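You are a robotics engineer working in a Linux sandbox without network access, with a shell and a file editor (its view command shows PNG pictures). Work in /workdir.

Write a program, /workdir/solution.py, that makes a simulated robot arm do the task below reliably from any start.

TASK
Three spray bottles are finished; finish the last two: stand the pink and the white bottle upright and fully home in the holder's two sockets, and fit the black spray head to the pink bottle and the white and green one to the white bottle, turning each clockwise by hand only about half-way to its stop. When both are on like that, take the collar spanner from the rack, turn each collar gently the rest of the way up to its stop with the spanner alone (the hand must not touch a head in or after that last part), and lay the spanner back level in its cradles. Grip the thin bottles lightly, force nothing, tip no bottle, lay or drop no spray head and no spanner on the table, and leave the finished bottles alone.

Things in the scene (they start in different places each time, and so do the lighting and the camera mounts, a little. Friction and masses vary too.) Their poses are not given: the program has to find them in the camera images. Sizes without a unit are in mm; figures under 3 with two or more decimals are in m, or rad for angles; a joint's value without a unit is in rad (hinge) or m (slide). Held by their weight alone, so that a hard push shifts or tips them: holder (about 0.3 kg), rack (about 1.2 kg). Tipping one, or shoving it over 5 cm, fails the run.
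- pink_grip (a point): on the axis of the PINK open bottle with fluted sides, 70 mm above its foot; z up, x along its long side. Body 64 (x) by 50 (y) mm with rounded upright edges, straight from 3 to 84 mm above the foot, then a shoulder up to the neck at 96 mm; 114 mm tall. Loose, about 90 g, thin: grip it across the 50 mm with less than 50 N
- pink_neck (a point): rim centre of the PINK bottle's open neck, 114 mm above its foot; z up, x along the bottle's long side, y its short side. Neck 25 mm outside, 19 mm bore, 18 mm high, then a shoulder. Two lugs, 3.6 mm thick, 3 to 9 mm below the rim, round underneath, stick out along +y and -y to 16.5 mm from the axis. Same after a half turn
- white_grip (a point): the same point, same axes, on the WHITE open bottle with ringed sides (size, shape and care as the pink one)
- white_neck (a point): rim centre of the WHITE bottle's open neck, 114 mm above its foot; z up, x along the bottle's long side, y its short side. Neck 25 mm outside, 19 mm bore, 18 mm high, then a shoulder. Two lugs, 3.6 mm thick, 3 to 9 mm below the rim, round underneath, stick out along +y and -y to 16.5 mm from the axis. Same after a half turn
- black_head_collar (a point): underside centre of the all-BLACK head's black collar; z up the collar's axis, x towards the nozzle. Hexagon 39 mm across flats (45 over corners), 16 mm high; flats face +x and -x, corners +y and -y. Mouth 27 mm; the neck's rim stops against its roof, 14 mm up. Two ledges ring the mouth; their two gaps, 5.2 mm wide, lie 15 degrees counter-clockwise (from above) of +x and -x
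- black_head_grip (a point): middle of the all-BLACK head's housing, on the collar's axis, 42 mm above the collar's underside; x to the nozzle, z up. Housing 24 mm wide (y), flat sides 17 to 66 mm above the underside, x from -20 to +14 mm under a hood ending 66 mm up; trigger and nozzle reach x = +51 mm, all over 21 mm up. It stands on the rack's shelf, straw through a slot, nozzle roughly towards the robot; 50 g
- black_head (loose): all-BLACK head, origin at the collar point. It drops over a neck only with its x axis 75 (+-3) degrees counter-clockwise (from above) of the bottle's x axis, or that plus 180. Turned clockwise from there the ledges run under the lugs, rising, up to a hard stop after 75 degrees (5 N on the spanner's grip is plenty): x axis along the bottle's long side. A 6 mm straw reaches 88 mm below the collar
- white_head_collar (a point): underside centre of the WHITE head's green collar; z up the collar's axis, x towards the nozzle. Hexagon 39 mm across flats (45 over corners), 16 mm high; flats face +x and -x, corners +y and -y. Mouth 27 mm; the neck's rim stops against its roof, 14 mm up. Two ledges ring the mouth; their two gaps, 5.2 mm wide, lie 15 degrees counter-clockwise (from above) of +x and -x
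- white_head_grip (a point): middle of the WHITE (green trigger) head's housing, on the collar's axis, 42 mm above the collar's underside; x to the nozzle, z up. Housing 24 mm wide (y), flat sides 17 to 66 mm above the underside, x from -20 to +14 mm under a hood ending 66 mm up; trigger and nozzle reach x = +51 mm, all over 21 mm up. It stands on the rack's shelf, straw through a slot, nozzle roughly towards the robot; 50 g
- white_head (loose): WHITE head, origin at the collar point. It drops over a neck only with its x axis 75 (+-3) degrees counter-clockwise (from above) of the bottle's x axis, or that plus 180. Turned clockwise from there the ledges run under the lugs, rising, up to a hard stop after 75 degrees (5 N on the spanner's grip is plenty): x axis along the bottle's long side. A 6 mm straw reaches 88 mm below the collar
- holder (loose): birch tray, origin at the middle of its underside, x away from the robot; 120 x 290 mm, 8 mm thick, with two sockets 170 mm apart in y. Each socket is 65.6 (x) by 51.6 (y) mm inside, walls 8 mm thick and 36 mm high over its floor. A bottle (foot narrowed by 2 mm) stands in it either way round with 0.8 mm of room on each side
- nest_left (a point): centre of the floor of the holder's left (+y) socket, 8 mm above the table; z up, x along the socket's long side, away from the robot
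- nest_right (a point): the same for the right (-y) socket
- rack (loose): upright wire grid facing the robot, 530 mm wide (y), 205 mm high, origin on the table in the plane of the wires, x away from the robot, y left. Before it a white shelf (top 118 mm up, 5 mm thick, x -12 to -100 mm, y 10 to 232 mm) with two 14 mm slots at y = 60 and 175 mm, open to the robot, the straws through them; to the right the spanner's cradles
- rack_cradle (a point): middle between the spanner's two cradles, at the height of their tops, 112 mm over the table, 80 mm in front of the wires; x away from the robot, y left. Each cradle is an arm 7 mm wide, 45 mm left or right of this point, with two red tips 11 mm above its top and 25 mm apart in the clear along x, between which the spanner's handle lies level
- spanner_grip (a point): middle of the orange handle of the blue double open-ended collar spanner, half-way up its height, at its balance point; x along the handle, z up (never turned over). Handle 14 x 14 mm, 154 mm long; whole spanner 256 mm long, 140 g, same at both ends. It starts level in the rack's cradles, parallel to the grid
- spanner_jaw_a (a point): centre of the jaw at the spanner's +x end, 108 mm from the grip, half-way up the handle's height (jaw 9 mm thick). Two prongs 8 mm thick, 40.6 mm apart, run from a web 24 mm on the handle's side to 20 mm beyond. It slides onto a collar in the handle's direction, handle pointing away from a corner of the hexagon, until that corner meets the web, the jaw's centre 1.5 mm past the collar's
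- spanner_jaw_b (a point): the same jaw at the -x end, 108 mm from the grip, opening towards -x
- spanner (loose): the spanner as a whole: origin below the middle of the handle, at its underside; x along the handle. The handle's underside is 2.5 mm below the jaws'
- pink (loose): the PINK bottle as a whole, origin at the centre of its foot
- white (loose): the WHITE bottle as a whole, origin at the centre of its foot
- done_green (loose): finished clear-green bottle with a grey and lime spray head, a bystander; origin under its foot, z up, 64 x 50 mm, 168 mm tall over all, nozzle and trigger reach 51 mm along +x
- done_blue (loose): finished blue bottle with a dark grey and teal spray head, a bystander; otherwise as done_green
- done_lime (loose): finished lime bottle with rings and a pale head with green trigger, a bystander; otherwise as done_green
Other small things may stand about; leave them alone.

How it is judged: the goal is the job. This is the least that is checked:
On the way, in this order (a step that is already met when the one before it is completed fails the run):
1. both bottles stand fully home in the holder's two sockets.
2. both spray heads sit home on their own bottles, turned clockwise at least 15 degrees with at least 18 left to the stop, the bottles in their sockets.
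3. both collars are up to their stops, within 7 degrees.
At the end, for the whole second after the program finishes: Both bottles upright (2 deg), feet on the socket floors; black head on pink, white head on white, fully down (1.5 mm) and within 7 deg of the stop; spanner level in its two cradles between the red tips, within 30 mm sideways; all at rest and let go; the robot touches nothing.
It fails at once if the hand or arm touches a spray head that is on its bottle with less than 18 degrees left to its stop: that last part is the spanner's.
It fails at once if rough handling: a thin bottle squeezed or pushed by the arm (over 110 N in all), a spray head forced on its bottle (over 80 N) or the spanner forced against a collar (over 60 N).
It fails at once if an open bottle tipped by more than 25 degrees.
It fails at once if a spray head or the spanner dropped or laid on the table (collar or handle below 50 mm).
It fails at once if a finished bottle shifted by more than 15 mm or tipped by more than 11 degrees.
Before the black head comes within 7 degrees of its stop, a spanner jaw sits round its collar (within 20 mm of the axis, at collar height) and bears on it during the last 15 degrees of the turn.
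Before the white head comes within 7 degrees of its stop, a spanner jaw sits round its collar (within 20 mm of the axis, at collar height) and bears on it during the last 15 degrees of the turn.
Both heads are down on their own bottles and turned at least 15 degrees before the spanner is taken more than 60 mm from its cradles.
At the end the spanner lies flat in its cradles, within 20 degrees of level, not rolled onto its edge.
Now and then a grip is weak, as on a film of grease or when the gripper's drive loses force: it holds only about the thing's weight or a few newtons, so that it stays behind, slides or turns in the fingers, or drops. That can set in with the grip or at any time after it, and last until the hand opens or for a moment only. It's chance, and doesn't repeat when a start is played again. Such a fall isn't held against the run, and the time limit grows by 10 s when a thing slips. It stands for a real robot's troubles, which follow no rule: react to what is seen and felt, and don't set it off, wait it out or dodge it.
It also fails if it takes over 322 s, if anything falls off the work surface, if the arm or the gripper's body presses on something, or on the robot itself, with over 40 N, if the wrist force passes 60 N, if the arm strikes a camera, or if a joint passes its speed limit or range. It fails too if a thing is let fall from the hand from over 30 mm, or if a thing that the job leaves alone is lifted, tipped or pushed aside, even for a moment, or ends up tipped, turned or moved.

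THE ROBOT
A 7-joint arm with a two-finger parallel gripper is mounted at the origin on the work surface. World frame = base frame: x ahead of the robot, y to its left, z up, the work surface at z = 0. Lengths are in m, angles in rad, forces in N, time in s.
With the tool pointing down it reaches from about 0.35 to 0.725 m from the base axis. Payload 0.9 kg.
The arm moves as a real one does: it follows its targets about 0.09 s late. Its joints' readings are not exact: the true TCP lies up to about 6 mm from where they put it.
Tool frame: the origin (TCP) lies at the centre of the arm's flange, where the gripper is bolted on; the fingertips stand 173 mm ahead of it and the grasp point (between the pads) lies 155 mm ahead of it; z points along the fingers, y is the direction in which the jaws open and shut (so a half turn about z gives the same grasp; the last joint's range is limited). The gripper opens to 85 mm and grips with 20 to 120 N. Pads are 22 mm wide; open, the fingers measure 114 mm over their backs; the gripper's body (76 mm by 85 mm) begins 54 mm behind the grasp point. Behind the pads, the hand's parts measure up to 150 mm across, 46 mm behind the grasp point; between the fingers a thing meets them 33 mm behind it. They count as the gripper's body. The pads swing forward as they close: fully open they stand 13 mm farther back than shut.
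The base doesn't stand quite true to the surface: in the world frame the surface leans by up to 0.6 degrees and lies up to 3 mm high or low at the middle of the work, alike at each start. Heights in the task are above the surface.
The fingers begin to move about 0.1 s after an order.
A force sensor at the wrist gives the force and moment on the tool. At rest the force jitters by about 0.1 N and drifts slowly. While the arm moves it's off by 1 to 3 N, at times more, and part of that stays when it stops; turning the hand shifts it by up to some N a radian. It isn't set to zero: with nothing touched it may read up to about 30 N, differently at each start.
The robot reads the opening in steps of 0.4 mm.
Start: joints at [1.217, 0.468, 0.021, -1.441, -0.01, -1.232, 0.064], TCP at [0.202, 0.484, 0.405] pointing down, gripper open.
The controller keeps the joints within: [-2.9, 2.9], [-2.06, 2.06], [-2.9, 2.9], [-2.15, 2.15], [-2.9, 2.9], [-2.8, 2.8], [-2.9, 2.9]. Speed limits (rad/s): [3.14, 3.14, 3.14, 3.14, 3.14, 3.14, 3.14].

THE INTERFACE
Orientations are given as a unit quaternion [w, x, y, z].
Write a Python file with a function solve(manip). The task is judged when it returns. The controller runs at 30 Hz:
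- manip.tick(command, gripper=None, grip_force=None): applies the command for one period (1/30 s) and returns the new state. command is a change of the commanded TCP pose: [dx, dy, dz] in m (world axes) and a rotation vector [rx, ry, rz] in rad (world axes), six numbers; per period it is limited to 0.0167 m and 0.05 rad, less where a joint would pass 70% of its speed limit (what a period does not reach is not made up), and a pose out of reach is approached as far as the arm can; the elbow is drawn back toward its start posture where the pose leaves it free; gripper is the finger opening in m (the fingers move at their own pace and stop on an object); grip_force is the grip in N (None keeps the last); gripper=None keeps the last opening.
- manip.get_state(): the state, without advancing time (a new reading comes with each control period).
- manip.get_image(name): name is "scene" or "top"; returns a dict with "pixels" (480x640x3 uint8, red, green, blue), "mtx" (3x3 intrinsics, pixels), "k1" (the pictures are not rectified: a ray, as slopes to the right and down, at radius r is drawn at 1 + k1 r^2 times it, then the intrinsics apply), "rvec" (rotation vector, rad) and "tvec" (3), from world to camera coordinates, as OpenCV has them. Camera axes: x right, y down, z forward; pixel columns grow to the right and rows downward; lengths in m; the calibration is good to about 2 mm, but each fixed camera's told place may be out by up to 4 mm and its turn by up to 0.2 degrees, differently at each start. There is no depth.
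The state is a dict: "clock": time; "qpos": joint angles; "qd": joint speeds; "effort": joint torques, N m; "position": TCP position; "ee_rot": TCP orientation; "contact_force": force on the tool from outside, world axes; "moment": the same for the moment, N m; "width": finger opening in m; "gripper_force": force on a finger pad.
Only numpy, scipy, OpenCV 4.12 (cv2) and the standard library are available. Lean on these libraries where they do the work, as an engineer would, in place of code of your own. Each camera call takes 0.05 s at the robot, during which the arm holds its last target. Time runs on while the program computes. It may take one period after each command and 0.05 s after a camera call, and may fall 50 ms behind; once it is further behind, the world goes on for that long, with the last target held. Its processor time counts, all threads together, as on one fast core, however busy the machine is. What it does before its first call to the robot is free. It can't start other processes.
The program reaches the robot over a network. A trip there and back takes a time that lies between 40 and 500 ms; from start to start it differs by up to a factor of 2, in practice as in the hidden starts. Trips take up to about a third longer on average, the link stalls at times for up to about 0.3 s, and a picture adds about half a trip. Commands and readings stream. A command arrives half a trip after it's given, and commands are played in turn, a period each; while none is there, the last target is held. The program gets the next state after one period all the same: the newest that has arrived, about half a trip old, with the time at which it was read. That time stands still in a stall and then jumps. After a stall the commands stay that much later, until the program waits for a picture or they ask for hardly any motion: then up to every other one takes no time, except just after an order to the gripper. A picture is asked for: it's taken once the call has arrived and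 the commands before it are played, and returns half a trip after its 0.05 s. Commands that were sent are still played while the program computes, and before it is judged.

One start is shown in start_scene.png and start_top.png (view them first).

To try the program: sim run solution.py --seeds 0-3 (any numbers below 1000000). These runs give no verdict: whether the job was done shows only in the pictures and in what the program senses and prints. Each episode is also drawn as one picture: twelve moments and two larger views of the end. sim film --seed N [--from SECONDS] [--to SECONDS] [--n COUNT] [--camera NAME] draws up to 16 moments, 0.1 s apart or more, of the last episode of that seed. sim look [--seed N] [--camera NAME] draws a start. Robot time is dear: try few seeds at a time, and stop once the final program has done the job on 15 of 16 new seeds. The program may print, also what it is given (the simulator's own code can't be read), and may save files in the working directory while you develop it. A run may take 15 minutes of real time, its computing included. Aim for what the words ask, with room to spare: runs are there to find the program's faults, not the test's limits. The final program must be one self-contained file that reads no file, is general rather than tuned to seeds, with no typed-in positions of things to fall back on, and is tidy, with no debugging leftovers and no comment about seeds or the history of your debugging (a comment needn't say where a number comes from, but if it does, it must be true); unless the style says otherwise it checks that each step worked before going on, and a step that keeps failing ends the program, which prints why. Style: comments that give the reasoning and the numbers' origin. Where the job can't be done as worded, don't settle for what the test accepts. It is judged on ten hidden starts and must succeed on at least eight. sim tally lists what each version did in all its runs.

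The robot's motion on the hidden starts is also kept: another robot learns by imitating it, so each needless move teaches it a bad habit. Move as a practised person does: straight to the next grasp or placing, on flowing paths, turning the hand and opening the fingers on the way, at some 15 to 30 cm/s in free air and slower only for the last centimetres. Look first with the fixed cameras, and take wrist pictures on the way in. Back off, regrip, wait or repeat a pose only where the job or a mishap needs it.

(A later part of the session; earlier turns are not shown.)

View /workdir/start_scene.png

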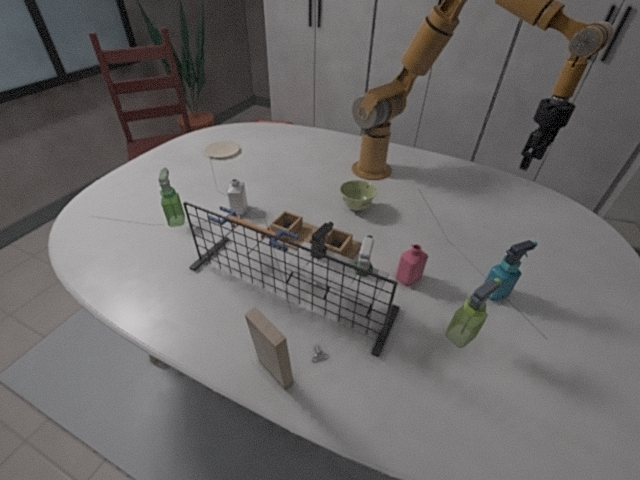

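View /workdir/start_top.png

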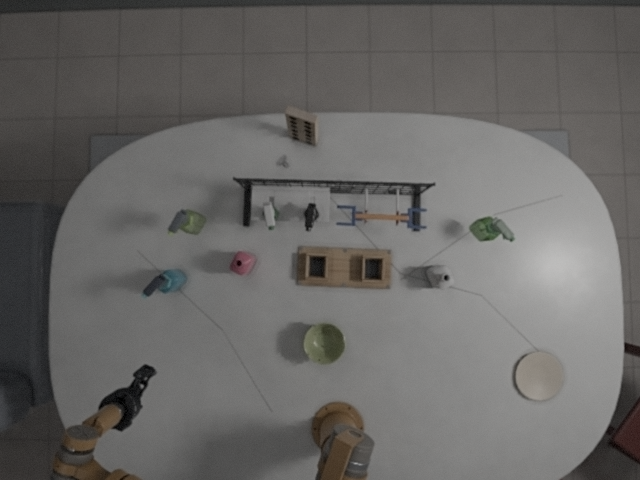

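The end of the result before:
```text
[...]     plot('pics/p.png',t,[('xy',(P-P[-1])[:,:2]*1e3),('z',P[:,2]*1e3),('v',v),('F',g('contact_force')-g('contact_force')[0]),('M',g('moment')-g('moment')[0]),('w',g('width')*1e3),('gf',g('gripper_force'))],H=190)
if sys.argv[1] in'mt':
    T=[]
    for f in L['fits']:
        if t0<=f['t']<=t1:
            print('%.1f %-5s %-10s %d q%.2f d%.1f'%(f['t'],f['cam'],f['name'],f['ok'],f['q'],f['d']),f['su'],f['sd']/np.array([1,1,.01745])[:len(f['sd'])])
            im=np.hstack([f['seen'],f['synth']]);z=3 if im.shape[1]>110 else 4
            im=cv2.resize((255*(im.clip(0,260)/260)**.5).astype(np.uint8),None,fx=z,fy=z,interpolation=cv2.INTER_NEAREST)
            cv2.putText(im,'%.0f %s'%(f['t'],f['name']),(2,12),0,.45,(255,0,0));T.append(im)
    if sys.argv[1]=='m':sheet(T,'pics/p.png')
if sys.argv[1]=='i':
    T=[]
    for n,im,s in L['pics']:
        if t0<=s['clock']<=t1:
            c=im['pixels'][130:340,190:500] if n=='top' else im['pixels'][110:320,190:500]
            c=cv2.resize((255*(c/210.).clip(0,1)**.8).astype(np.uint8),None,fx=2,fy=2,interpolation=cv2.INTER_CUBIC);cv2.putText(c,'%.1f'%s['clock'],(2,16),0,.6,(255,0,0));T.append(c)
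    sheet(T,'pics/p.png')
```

```bash
cd /workdir && sim film --seed 7 --from 10 --to 17.2 --n 16; sim tally; ls data
```

```bash
cd /workdir && python3 - <<'E'
import pickle
for n in (9,8,7):
    L=pickle.load(open(f'data/r{n}.pkl','rb'))
    print('-----',n)
    for t,s in L['notes']: print('%.1f'%t,s)
E
```

```text
picture: /workdir/pics/part_0_7.png
version 1, probe.py: 4 runs, on seeds 0-3; peak wrist force 0 N, highest fall 0 mm, largest shift of a thing to be left alone 3 mm
version 2, probe2.py: 3 runs, on seeds 4-6; peak wrist force 1 N, highest fall 0 mm, largest shift of a thing to be left alone 3 mm
version 3, probe.py: 12 runs, on seeds 7-18; peak wrist force 0 N, highest fall 0 mm, largest shift of a thing to be left alone 3 mm
version 4, dev.py: 1 runs, on seeds 0; peak wrist force 49 N, highest fall 0 mm, largest shift of a thing to be left alone 3 mm
version 5, dev.py: 2 runs, on seeds 0-1; peak wrist force 32 N, highest fall 0 mm, largest shift of a thing to be left alone 3 mm
version 6, probe3.py: 1 runs, on seeds 4; peak wrist force 2 N, highest fall 0 mm, largest shift of a thing to be left alone 3 mm
version 7, dev.py: 4 runs, on seeds 2-5; peak wrist force 22 N, highest fall 0 mm, largest shift of a thing to be left alone 3 mm
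version 8, dev.py: 4 runs, on seeds 4-7; peak wrist force 62 N, highest fall 0 mm, largest shift of a thing to be left alone 3 mm
The program as it stands hasn't run.
cap0.pkl
cap1.pkl
cap10.pkl
cap11.pkl
cap12.pkl
cap13.pkl
cap14.pkl
cap15.pkl
cap2.pkl
cap3.pkl
cap4.pkl
cap5.pkl
cap6.pkl
cap7.pkl
cap8.pkl
cap9.pkl
h0.pkl
h1.pkl
h2.pkl
meas.pkl
r0.pkl
r1.pkl
r2.pkl
r3.pkl
r4.pkl
r5.pkl
r6.pkl
r7.pkl
r8.pkl
r9.pkl
settle.pkl
```

```text
----- 9
6.2 gripped pink 0.04998 29.63 [  0.19   0.   -68.12   0.    -2.76   0.  ]
11.0 lowered pink [-0.16 -0.07 32.14 -0.14  0.81 -0.58] [-0.86  0.15  1.61 -0.    0.06 -0.01]  False
12.1 caught [32.96 -3.58  0.03] 16.22
16.3 lowered pink [ 0.04 -0.17  0.31 -0.54  0.61 -0.09] [-0.51 -0.2   1.44 -0.07  0.07  0.01]  False
16.3 in left socket [-0.96  0.04  0.    0.    0.   -0.09]
20.8 gripped white 0.04961 31 [ -0.32   0.   -70.23   0.    -1.01   0.  ]
27.8 lowered white [ 0.04 -0.08  0.26 -0.01  0.57 -0.39] [-0.53  0.22  2.07  0.02  0.16 -0.01]  False
27.8 in right socket [ 0.04 -0.08  0.    0.    0.   -0.39]
31.1 gripped white head 0.0235 45.45 [   -0.31     0.     -42.11     0.      -0.29 -3141.59]
38.4 lowered white head [-0.13  1.08  0.63  1.57 -0.52 -0.49] [ 0.01 -0.13  1.77  0.03  0.   -0.  ]  False
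40.1 turned [ 1.46 -0.38  7.06  0.03 -0.09 -0.15]
40.1 in white [    0.01    -0.35   100.       0.       0.   -2386.38]
43.4 gripped black head 0.0235 45.69 [   -0.17     0.     -41.1      0.       1.29 -3141.59]
51.0 lowered black head [-0.48  0.72  0.52  0.79 -0.13 -0.49] [-0.4   0.3   1.66  0.07  0.09 -0.  ]  False
52.6 turned [ 0.99 -0.22  7.17  0.06 -0.01 -0.14]
52.6 in pink [    0.09    -0.44   100.       0.       0.   -2323.19]
55.9 gripped spanner 0.01268 79.4 [ 0.2   0.   -7.08  0.   -1.06  0.  ]
59.2 standoff [75.26  0.11 12.05  0.01 -0.41 -3.43] [36.8, 38.0]
63.6 stop True 7.024 [ 0.11  0.53  0.11  0.14 -0.01  0.1 ] 
69.1 standoff [45.98  0.29 12.28  0.05  1.64  1.96] [37.1, 0.3]
73.0 stop True 7.129 [-0.04  0.19 -0.11  0.03 -0.05  0.12] 
81.4 standoff [ 44.86  -0.91  12.     0.08  -0.11 -22.05] [7.9, 0.3]
84.3 stop True 6.307 [ 0.31 -0.34  0.56 -0.11 -0.08  0.12] 
92.7 standoff [ 44.99  -0.55  12.     0.08   0.01 -13.97] [6.6, 0.2]
95.7 stop True 7.01 [-0.02 -0.47  0.4  -0.12 -0.03  0.1 ] 
----- 8
6.4 gripped white 0.04961 31.42 [  0.5   0.  -68.6   0.   -2.    0. ]
11.1 lowered white [-0.1  -0.13 32.   -0.6   1.44 -0.43] [-0.37  0.41  2.03 -0.02  0.05 -0.  ]  False
11.8 caught [ 27.01 -14.1    0.03] 12.11
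15.8 lowered white [ 0.02 -0.02  0.11 -0.1   0.53 -0.47] [-0.54  0.41  2.7   0.01  0.1  -0.01]  False
15.8 in left socket [-0.98  0.81  0.    0.    0.   -0.47]
20.4 gripped pink 0.04961 31.46 [  0.11   0.   -69.38   0.    -0.7    0.  ]
25.2 lowered pink [-0.32  0.01 31.76 -0.1   1.09 -0.47] [-0.41  0.41  1.84  0.02  0.03 -0.  ]  False
26.2 caught [ 17.69 -26.36   0.01] 15.34
28.7 lowered pink [-0.1   0.04 31.61 -0.12  0.3  -0.36] [ 0.1  -0.11  2.06  0.01  0.04 -0.  ]  False
29.5 caught [-36.49  -4.14  -0.03] 5.949
30.5 lowered pink [ 0.09 -0.01 35.65 -0.19 -0.07 -0.06] [-0.41  0.2   2.03  0.02  0.02  0.  ]  False
31.4 caught [32.45 -0.07  0.01] 9.408
33.6 lowered pink [-0.32 -0.01 31.77 -0.13  0.58 -0.45] [-0.42  0.26  2.26  0.03  0.02  0.01]  False
34.8 caught [29.14 -0.53  0.03] 13.55
39.3 lowered pink [ 0.06  0.14 -0.11  0.22  0.57 -0.31] [-0.17  0.33  2.06  0.09  0.06 -0.01]  False
39.3 in right socket [-1.75  1.42  0.    0.    0.   -0.31]
42.5 gripped white head 0.0235 45.31 [   -0.31     0.     -42.24     0.      -0.5  -3141.59]
50.0 lowered white head [-0.55  0.77  0.36  1.39  0.22 -0.45] [-0.03  0.33  2.11  0.07 -0.    0.  ]  False
51.8 turned [ 0.3   1.3   8.33  0.1  -0.14  0.02]
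51.8 in white [   -0.09    -0.58   100.       0.       0.   -2411.7 ]
54.3 gripped black head 0.0235 44.26 [    0.08     0.     -40.4      0.       2.28 -3141.59]
61.7 lowered black head [-0.3   1.37  0.62  1.95 -0.29 -0.4 ] [0.03 0.02 2.57 0.05 0.03 0.  ]  False
63.4 turned [-0.07  0.57  6.91  0.06 -0.03  0.02]
63.4 in pink [   -0.12    -0.49   100.       0.       0.   -2433.78]
66.2 gripped spanner 0.01231 79.53 [ 0.13  0.   -7.04  0.   -1.02  0.  ]
69.5 standoff [75.09  0.56 11.85 -0.06 -2.13  6.08] [37.2, 36.5]
74.0 stop True 8.116 [-0.49  0.63 -0.49  0.06  0.07  0.11] 
79.5 standoff [49.71  7.98 12.3   0.03  1.92 44.15] [0.3, 36.7]
83.7 stop True 7.7 [ 0.93 -1.18  0.63 -0.13 -0.03  0.1 ] 
90.3 laid [-0.4   0.3   0.17  0.67  0.51 -0.13] [-0.58  0.3   2.19  0.04  0.07  0.01]
92.1 end 0.457 [0.4, 1.2] [ 5.13 -4.16  0.93 -0.16 -1.11  1.74  0.  ] [ 2.43 -9.14 -2.34]
----- 7
5.5 gripped white 0.04961 31.04 [  0.04   0.   -68.97   0.    -1.37   0.  ]
9.7 lowered white [-0.2  -0.11 32.05 -0.61  1.83 -0.52] [-0.36 -0.17  1.66  0.01  0.04 -0.01]  False
10.3 caught [  6.68 -16.41   0.01] 11.54
12.2 lowered white [ 0.2   0.07 32.05  0.19 -0.25 -0.41] [ 0.08  0.06  1.86  0.    0.06 -0.  ]  False
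13.2 caught [-29.09  -6.82   0.01] 10.29
16.8 lowered white [ 0.16 -0.07  0.13 -0.35  0.11 -0.56] [-0.3   0.56  1.55  0.09  0.06 -0.01]  False
16.8 in left socket [ 0.86  1.3   0.    0.    0.   -0.56]
20.9 gripped pink 0.04961 31.58 [  0.06   0.   -69.25   0.    -1.44   0.  ]
25.2 lowered pink [-0.13 -0.03 32.08 -0.18  0.48 -0.37] [ 0.42  0.03  2.53  0.02  0.04 -0.  ]  False
26.2 caught [-33.42  -1.12  -0.03] 13.18
28.1 lowered pink [ 0.71 -0.05 32.12 -0.2  -0.65 -0.5 ] [-0.54  0.04  2.08  0.03  0.09 -0.  ]  False
29.0 caught [ 10.67 -10.47  -0.01] 10.74
32.5 lowered pink [ 0.04 -0.    0.26 -0.13  0.47 -0.42] [-0.66  0.17  2.86  0.09  0.06  0.01]  False
32.5 in right socket [ 0.55  0.68  0.    0.    0.   -0.42]
35.5 gripped black head 0.0235 45.13 [    0.02     0.     -42.02     0.      -0.08 -3141.59]
42.2 lowered black head [-0.31  1.33  0.79  2.36 -0.17 -0.45] [-0.02  0.08  2.17  0.05 -0.01  0.  ]  False
44.0 turned [ 1.91  0.45  5.62  0.04 -0.27 -0.04]
44.0 in pink [    0.27    -0.33   100.       0.       0.   -2479.29]
46.7 gripped white head 0.0235 45.37 [    0.1      0.     -41.01     0.       1.59 -3141.59]
49.5 SLIP white head False 44.31 [-0.55 -0.   -1.57  0.    0.07  0.  ]
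54.6 lowered white head [-0.01  0.07 12.56  0.42 -0.56 -0.42] [-0.07  0.24  2.24  0.02  0.09 -0.01]  False
55.6 caught [ 18.33 -15.28  -0.03] 4.031
60.4 lowered white head [-0.01  0.09 -1.08  0.33 -0.68 -0.46] [-0.61  0.03  2.52  0.02  0.12  0.  ]  False
62.1 turned [-0.22  0.42  8.    0.09  0.13 -0.03]
62.1 in white [   -1.27    -1.05   100.       0.       0.   -2474.97]
65.1 gripped spanner 0.01268 78.88 [ 0.11  0.   -7.11  0.   -0.87  0.  ]
68.1 SLIP spanner True 27.46 [-0.79 -0.   -0.1   0.    0.06  0.  ]
68.1 MISHAP spanner: the grip on it is too weak to work with
71.0 SLIP spanner True 27.46 [ 1.89 -0.    1.83  0.   -0.12  0.  ]
72.6 laid [-0.04 -0.07  1.54 -0.23  0.74 -0.44] [-0.42  0.02  0.91  0.02  0.03 -0.  ]
```

View /workdir/pics/part_0_7.png

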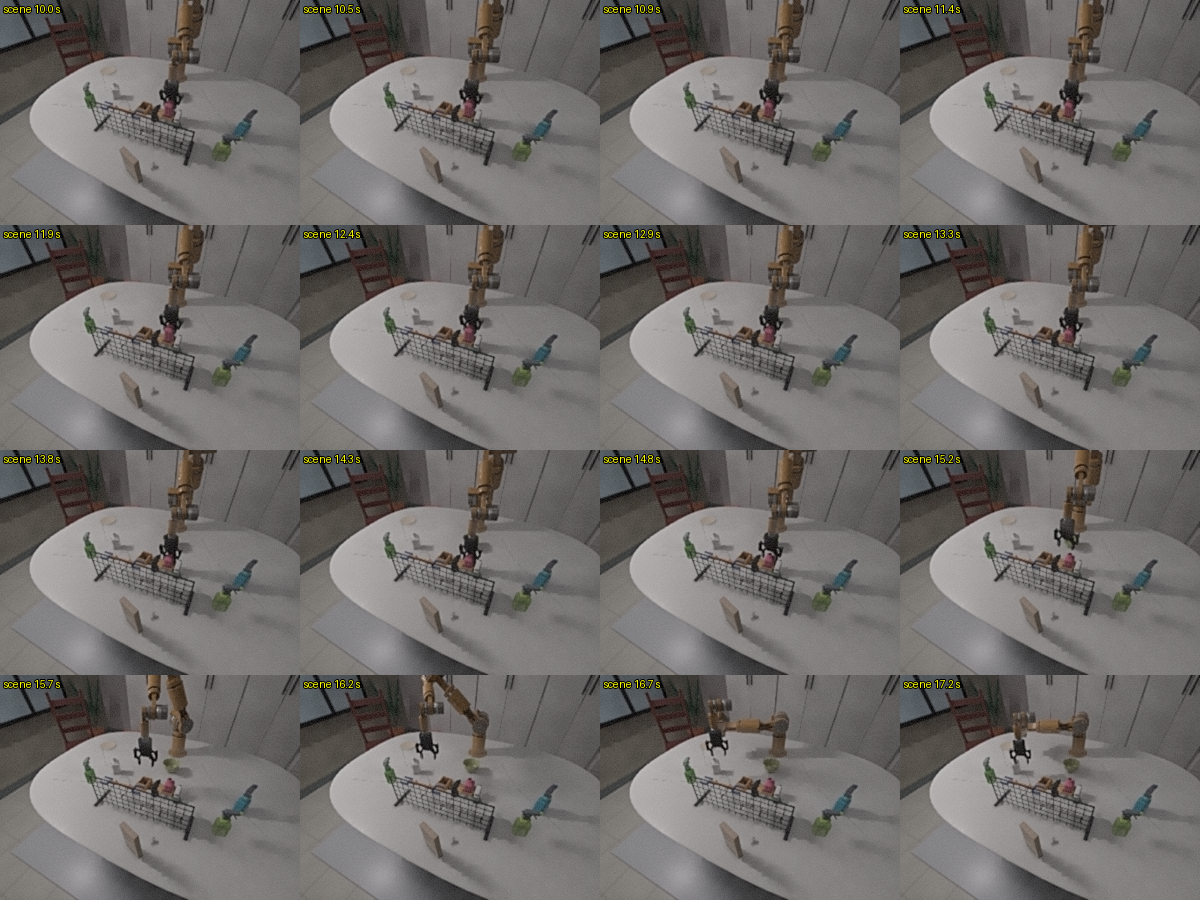

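```bash
cd /workdir && export OMP_NUM_THREADS=1 && python3 show.py f 9 59 98 && cp pics/p.png pics/p1.png && python3 show.py m 9 58 99
```

View /workdir/pics/p1.png

View /workdir/pics/p.png

```text
59.2 scene hand       1 q0.68 d1.7 [-0.21 -0.14] [0.01 0.02]
59.2 scene black head 1 q0.63 d0.9 [ 0.26 -0.15 -1.09] [0.04 0.06 0.23]
59.2 scene white head 1 q0.56 d0.6 [-0.    0.1   0.49] [0.05 0.03 0.25]
59.2 scene spanner    1 q0.73 d0.9 [-0.3  -0.15  0.1 ] [0.03 0.03 0.05]
68.9 scene hand       1 q0.64 d1.8 [ 0.1  -0.24] [0.02 0.03]
69.0 scene black head 1 q0.68 d0.5 [-0.34  0.19  0.29] [0.03 0.05 0.17]
69.0 scene white head 1 q0.53 d1.1 [ 0.52 -0.45 -2.39] [0.04 0.03 0.2 ]
69.1 scene spanner    1 q0.68 d1.3 [-0.19 -0.29 -0.35] [0.03 0.02 0.03]
77.7 scene hand       1 q0.62 d1.5 [-0.02 -0.22] [0.02 0.02]
77.8 scene black head 1 q0.60 d1.1 [-0.22  0.19  5.99] [0.05 0.07 0.17]
77.8 scene black head 1 q0.61 d0.5 [0.   0.28 0.65] [0.05 0.07 0.26]
77.9 scene white head 1 q0.53 d1.1 [ 0.3  -0.6  -0.97] [0.04 0.04 0.21]
77.9 scene spanner    1 q0.56 d0.4 [-0.03 -0.03  0.16] [0.05 0.03 0.05]
81.3 scene hand       1 q0.69 d0.4 [-0.01 -0.06] [0.02 0.03]
81.4 scene black head 1 q0.59 d2.2 [-0.13  0.14  2.69] [0.05 0.07 0.26]
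81.4 scene white head 1 q0.53 d0.3 [-0.03 -0.06 -0.05] [0.04 0.04 0.21]
81.4 scene spanner    1 q0.51 d0.3 [-0.09 -0.1  -0.01] [0.04 0.02 0.04]
89.0 scene hand       1 q0.62 d1.6 [0.2 0. ] [0.02 0.02]
89.1 scene black head 1 q0.55 d0.7 [-0.32 -0.15  2.92] [0.05 0.08 0.23]
89.1 scene white head 1 q0.51 d0.8 [ 0.42 -0.19 -1.08] [0.04 0.04 0.22]
89.2 scene spanner    1 q0.57 d0.8 [0.07 0.18 0.23] [0.04 0.03 0.05]
92.6 scene hand       1 q0.69 d0.5 [ 0.04 -0.07] [0.02 0.03]
92.7 scene black head 1 q0.59 d1.5 [-0.09  0.11  1.61] [0.05 0.06 0.22]
92.7 scene white head 1 q0.52 d0.2 [ 0.   -0.02 -0.16] [0.04 0.04 0.21]
92.7 scene spanner    1 q0.53 d0.3 [ 0.01 -0.07 -0.07] [0.04 0.02 0.04]
```

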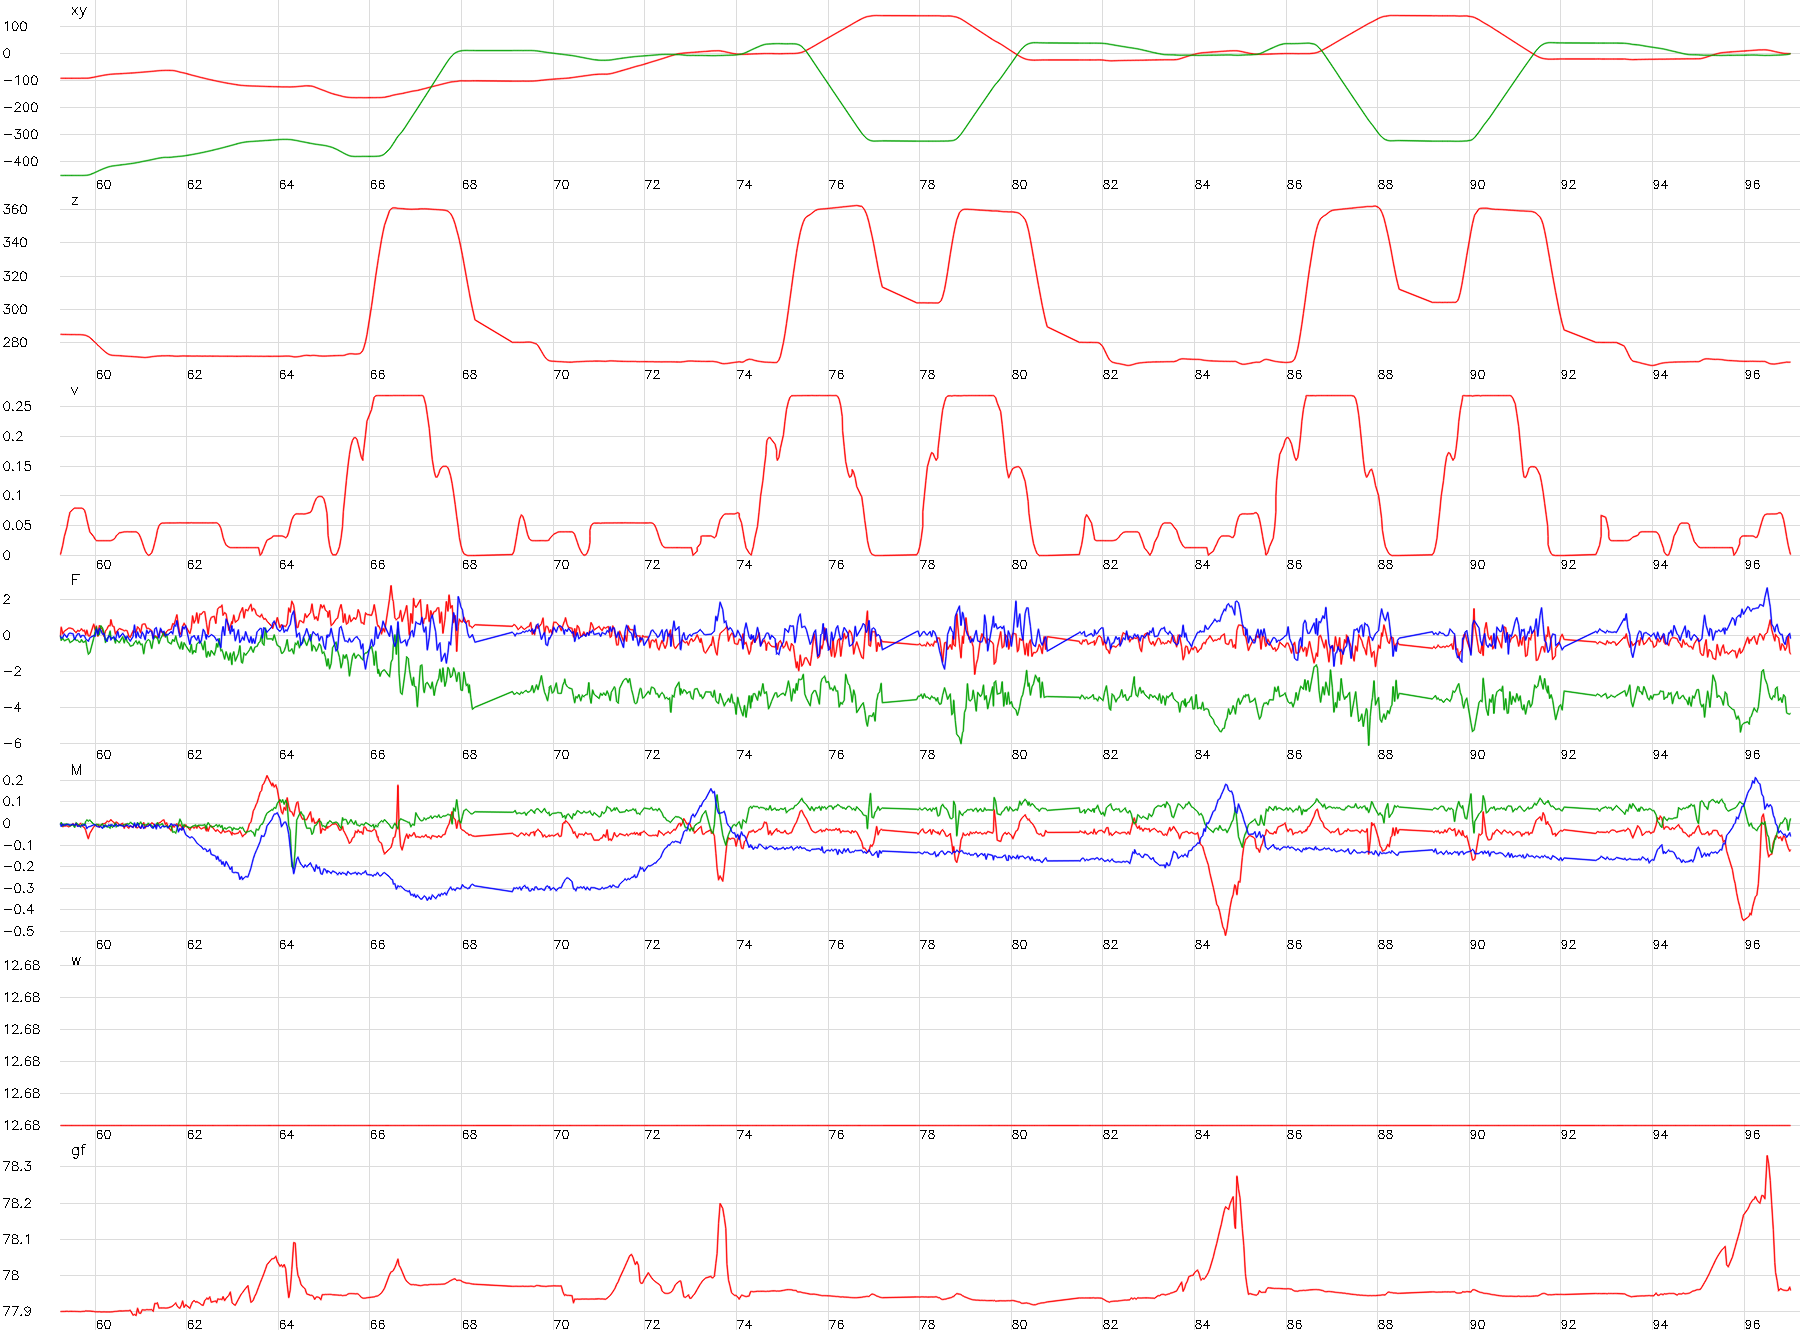

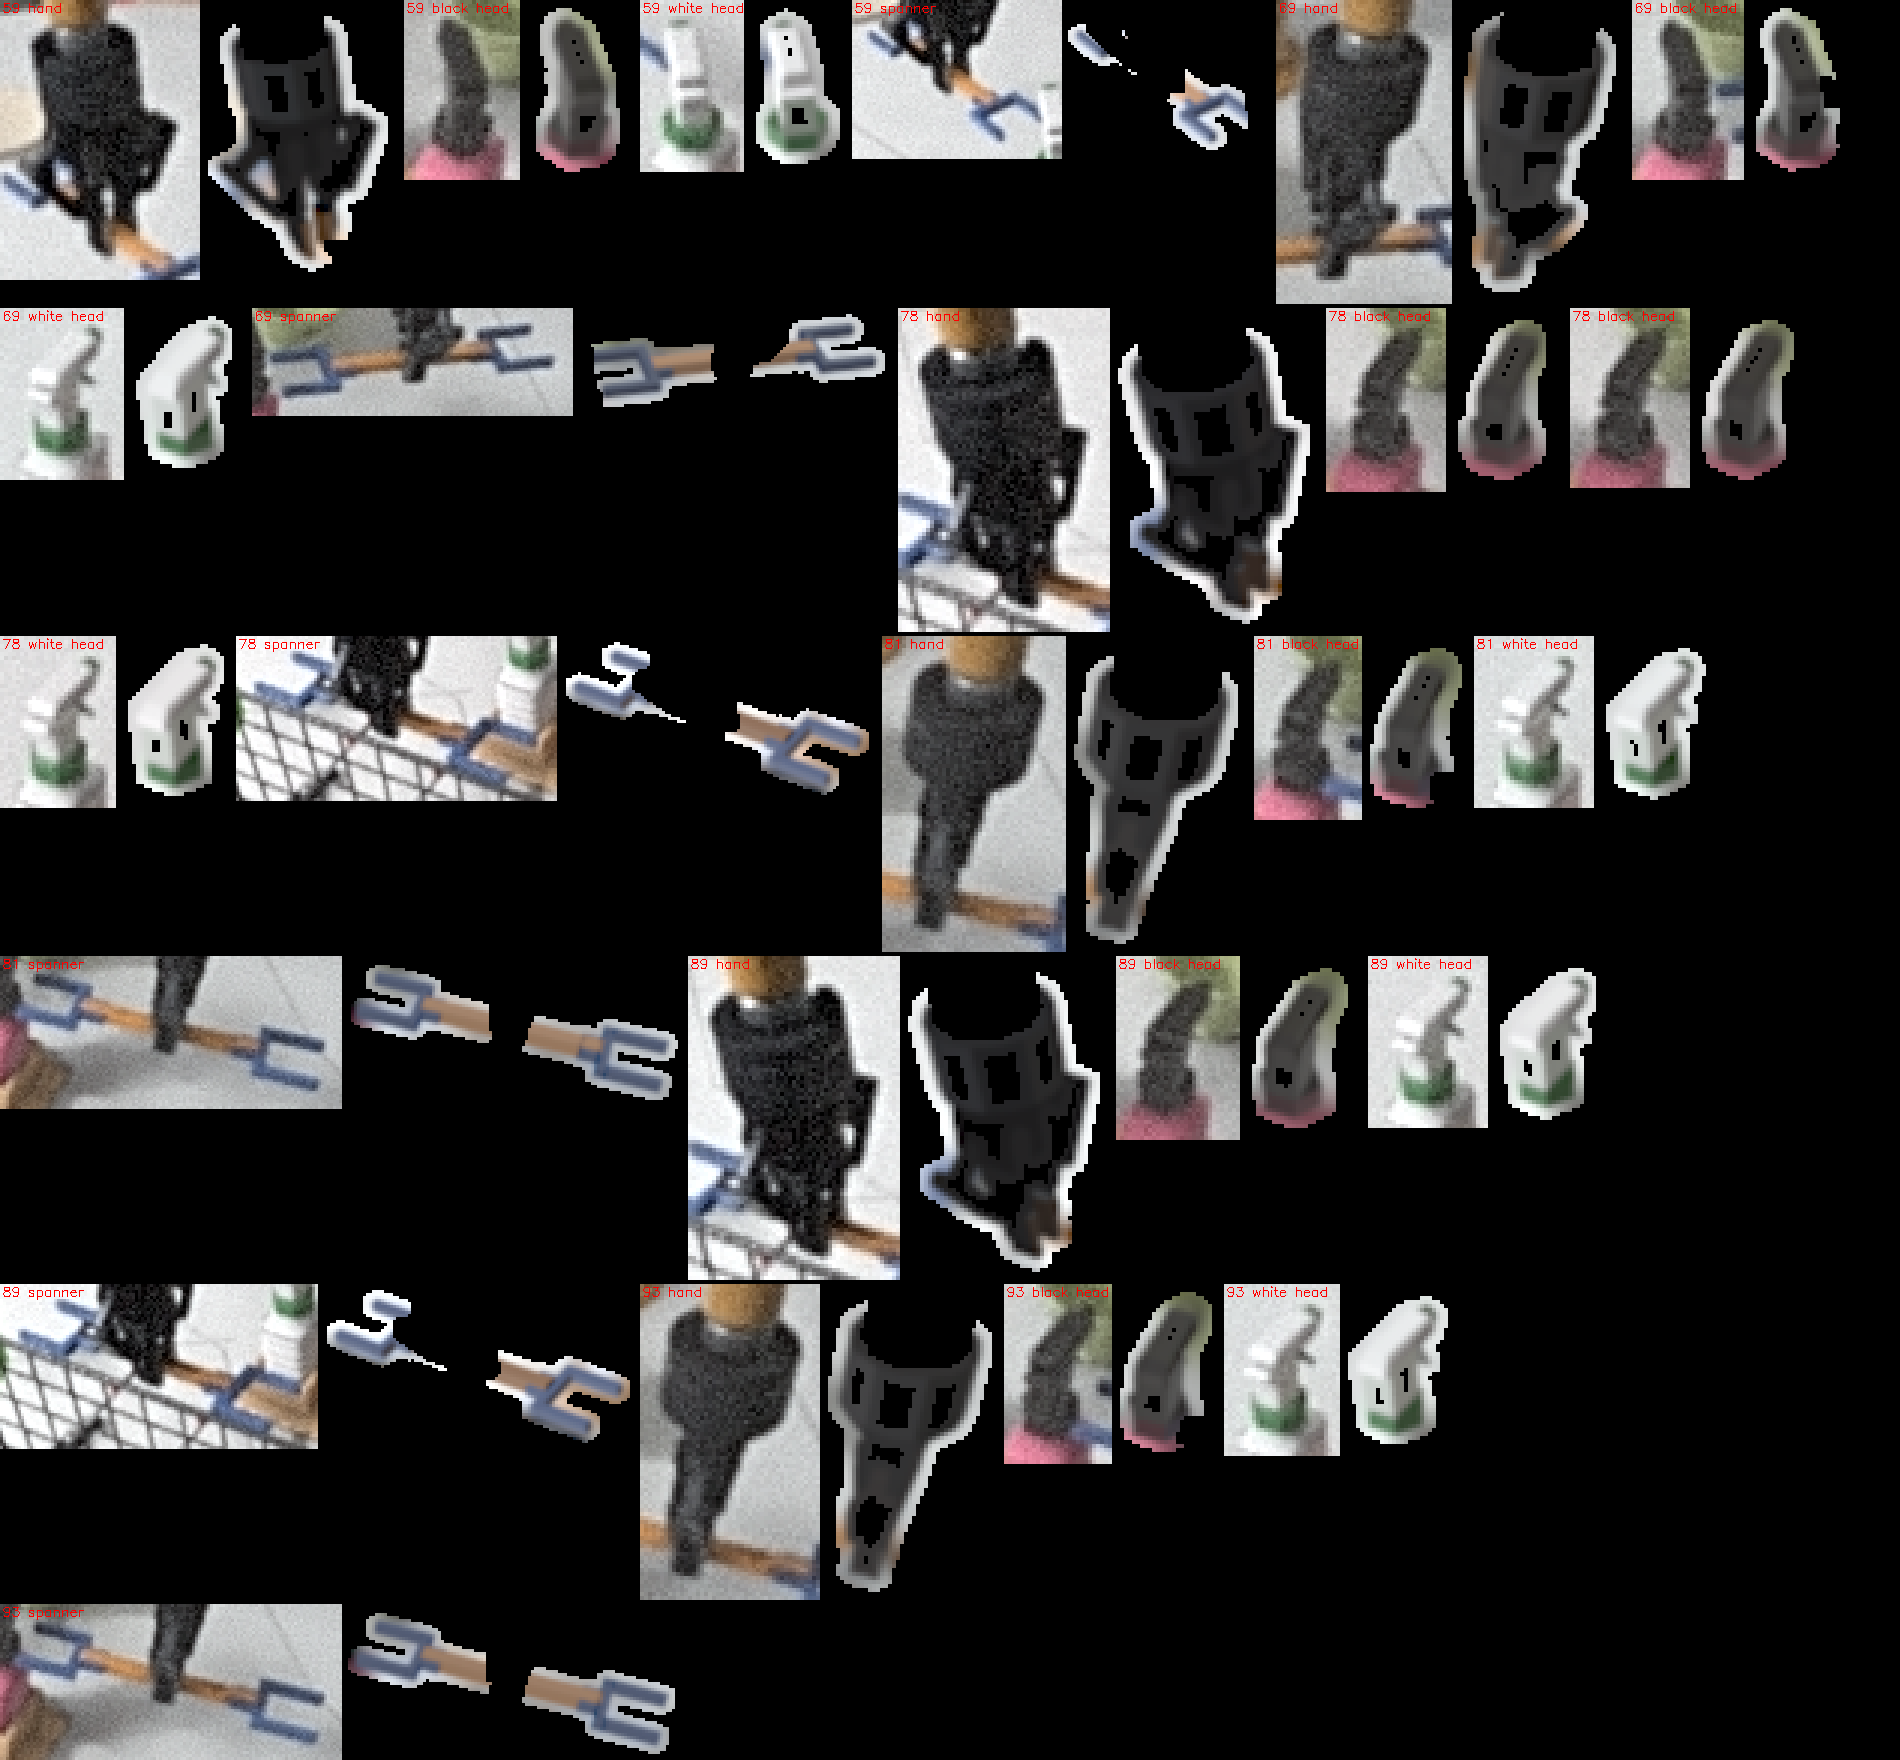

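```bash
cd /workdir && ls -t pics | head -20; sim film --help | head -30; sim film --seed 6 --from 77 --to 78 --n 1 --camera top
```

```text
p.png
p1.png
part_0_7.png
film_31_7.png
film_31_6.png
film_31_5.png
film_31_4.png
p2.png
film_27_5.png
film_27_4.png
film_27_3.png
film_27_2.png
film_23_4.png
p3.png
film_22_1.png
film_22_0.png
film_20_0.png
h_scene.png
h_top.png
film_7_6.png
usage: sim film [-h] [--seed SEED] [--from START] [--to STOP] [--n N]
                [--camera CAMERA]

options:
  -h, --help       show this help message and exit
  --seed SEED
  --from START
  --to STOP
  --n N
  --camera CAMERA
picture: /workdir/pics/part_1_6.png
```

View /workdir/pics/part_1_6.png

View /workdir/pics/film_31_6.png

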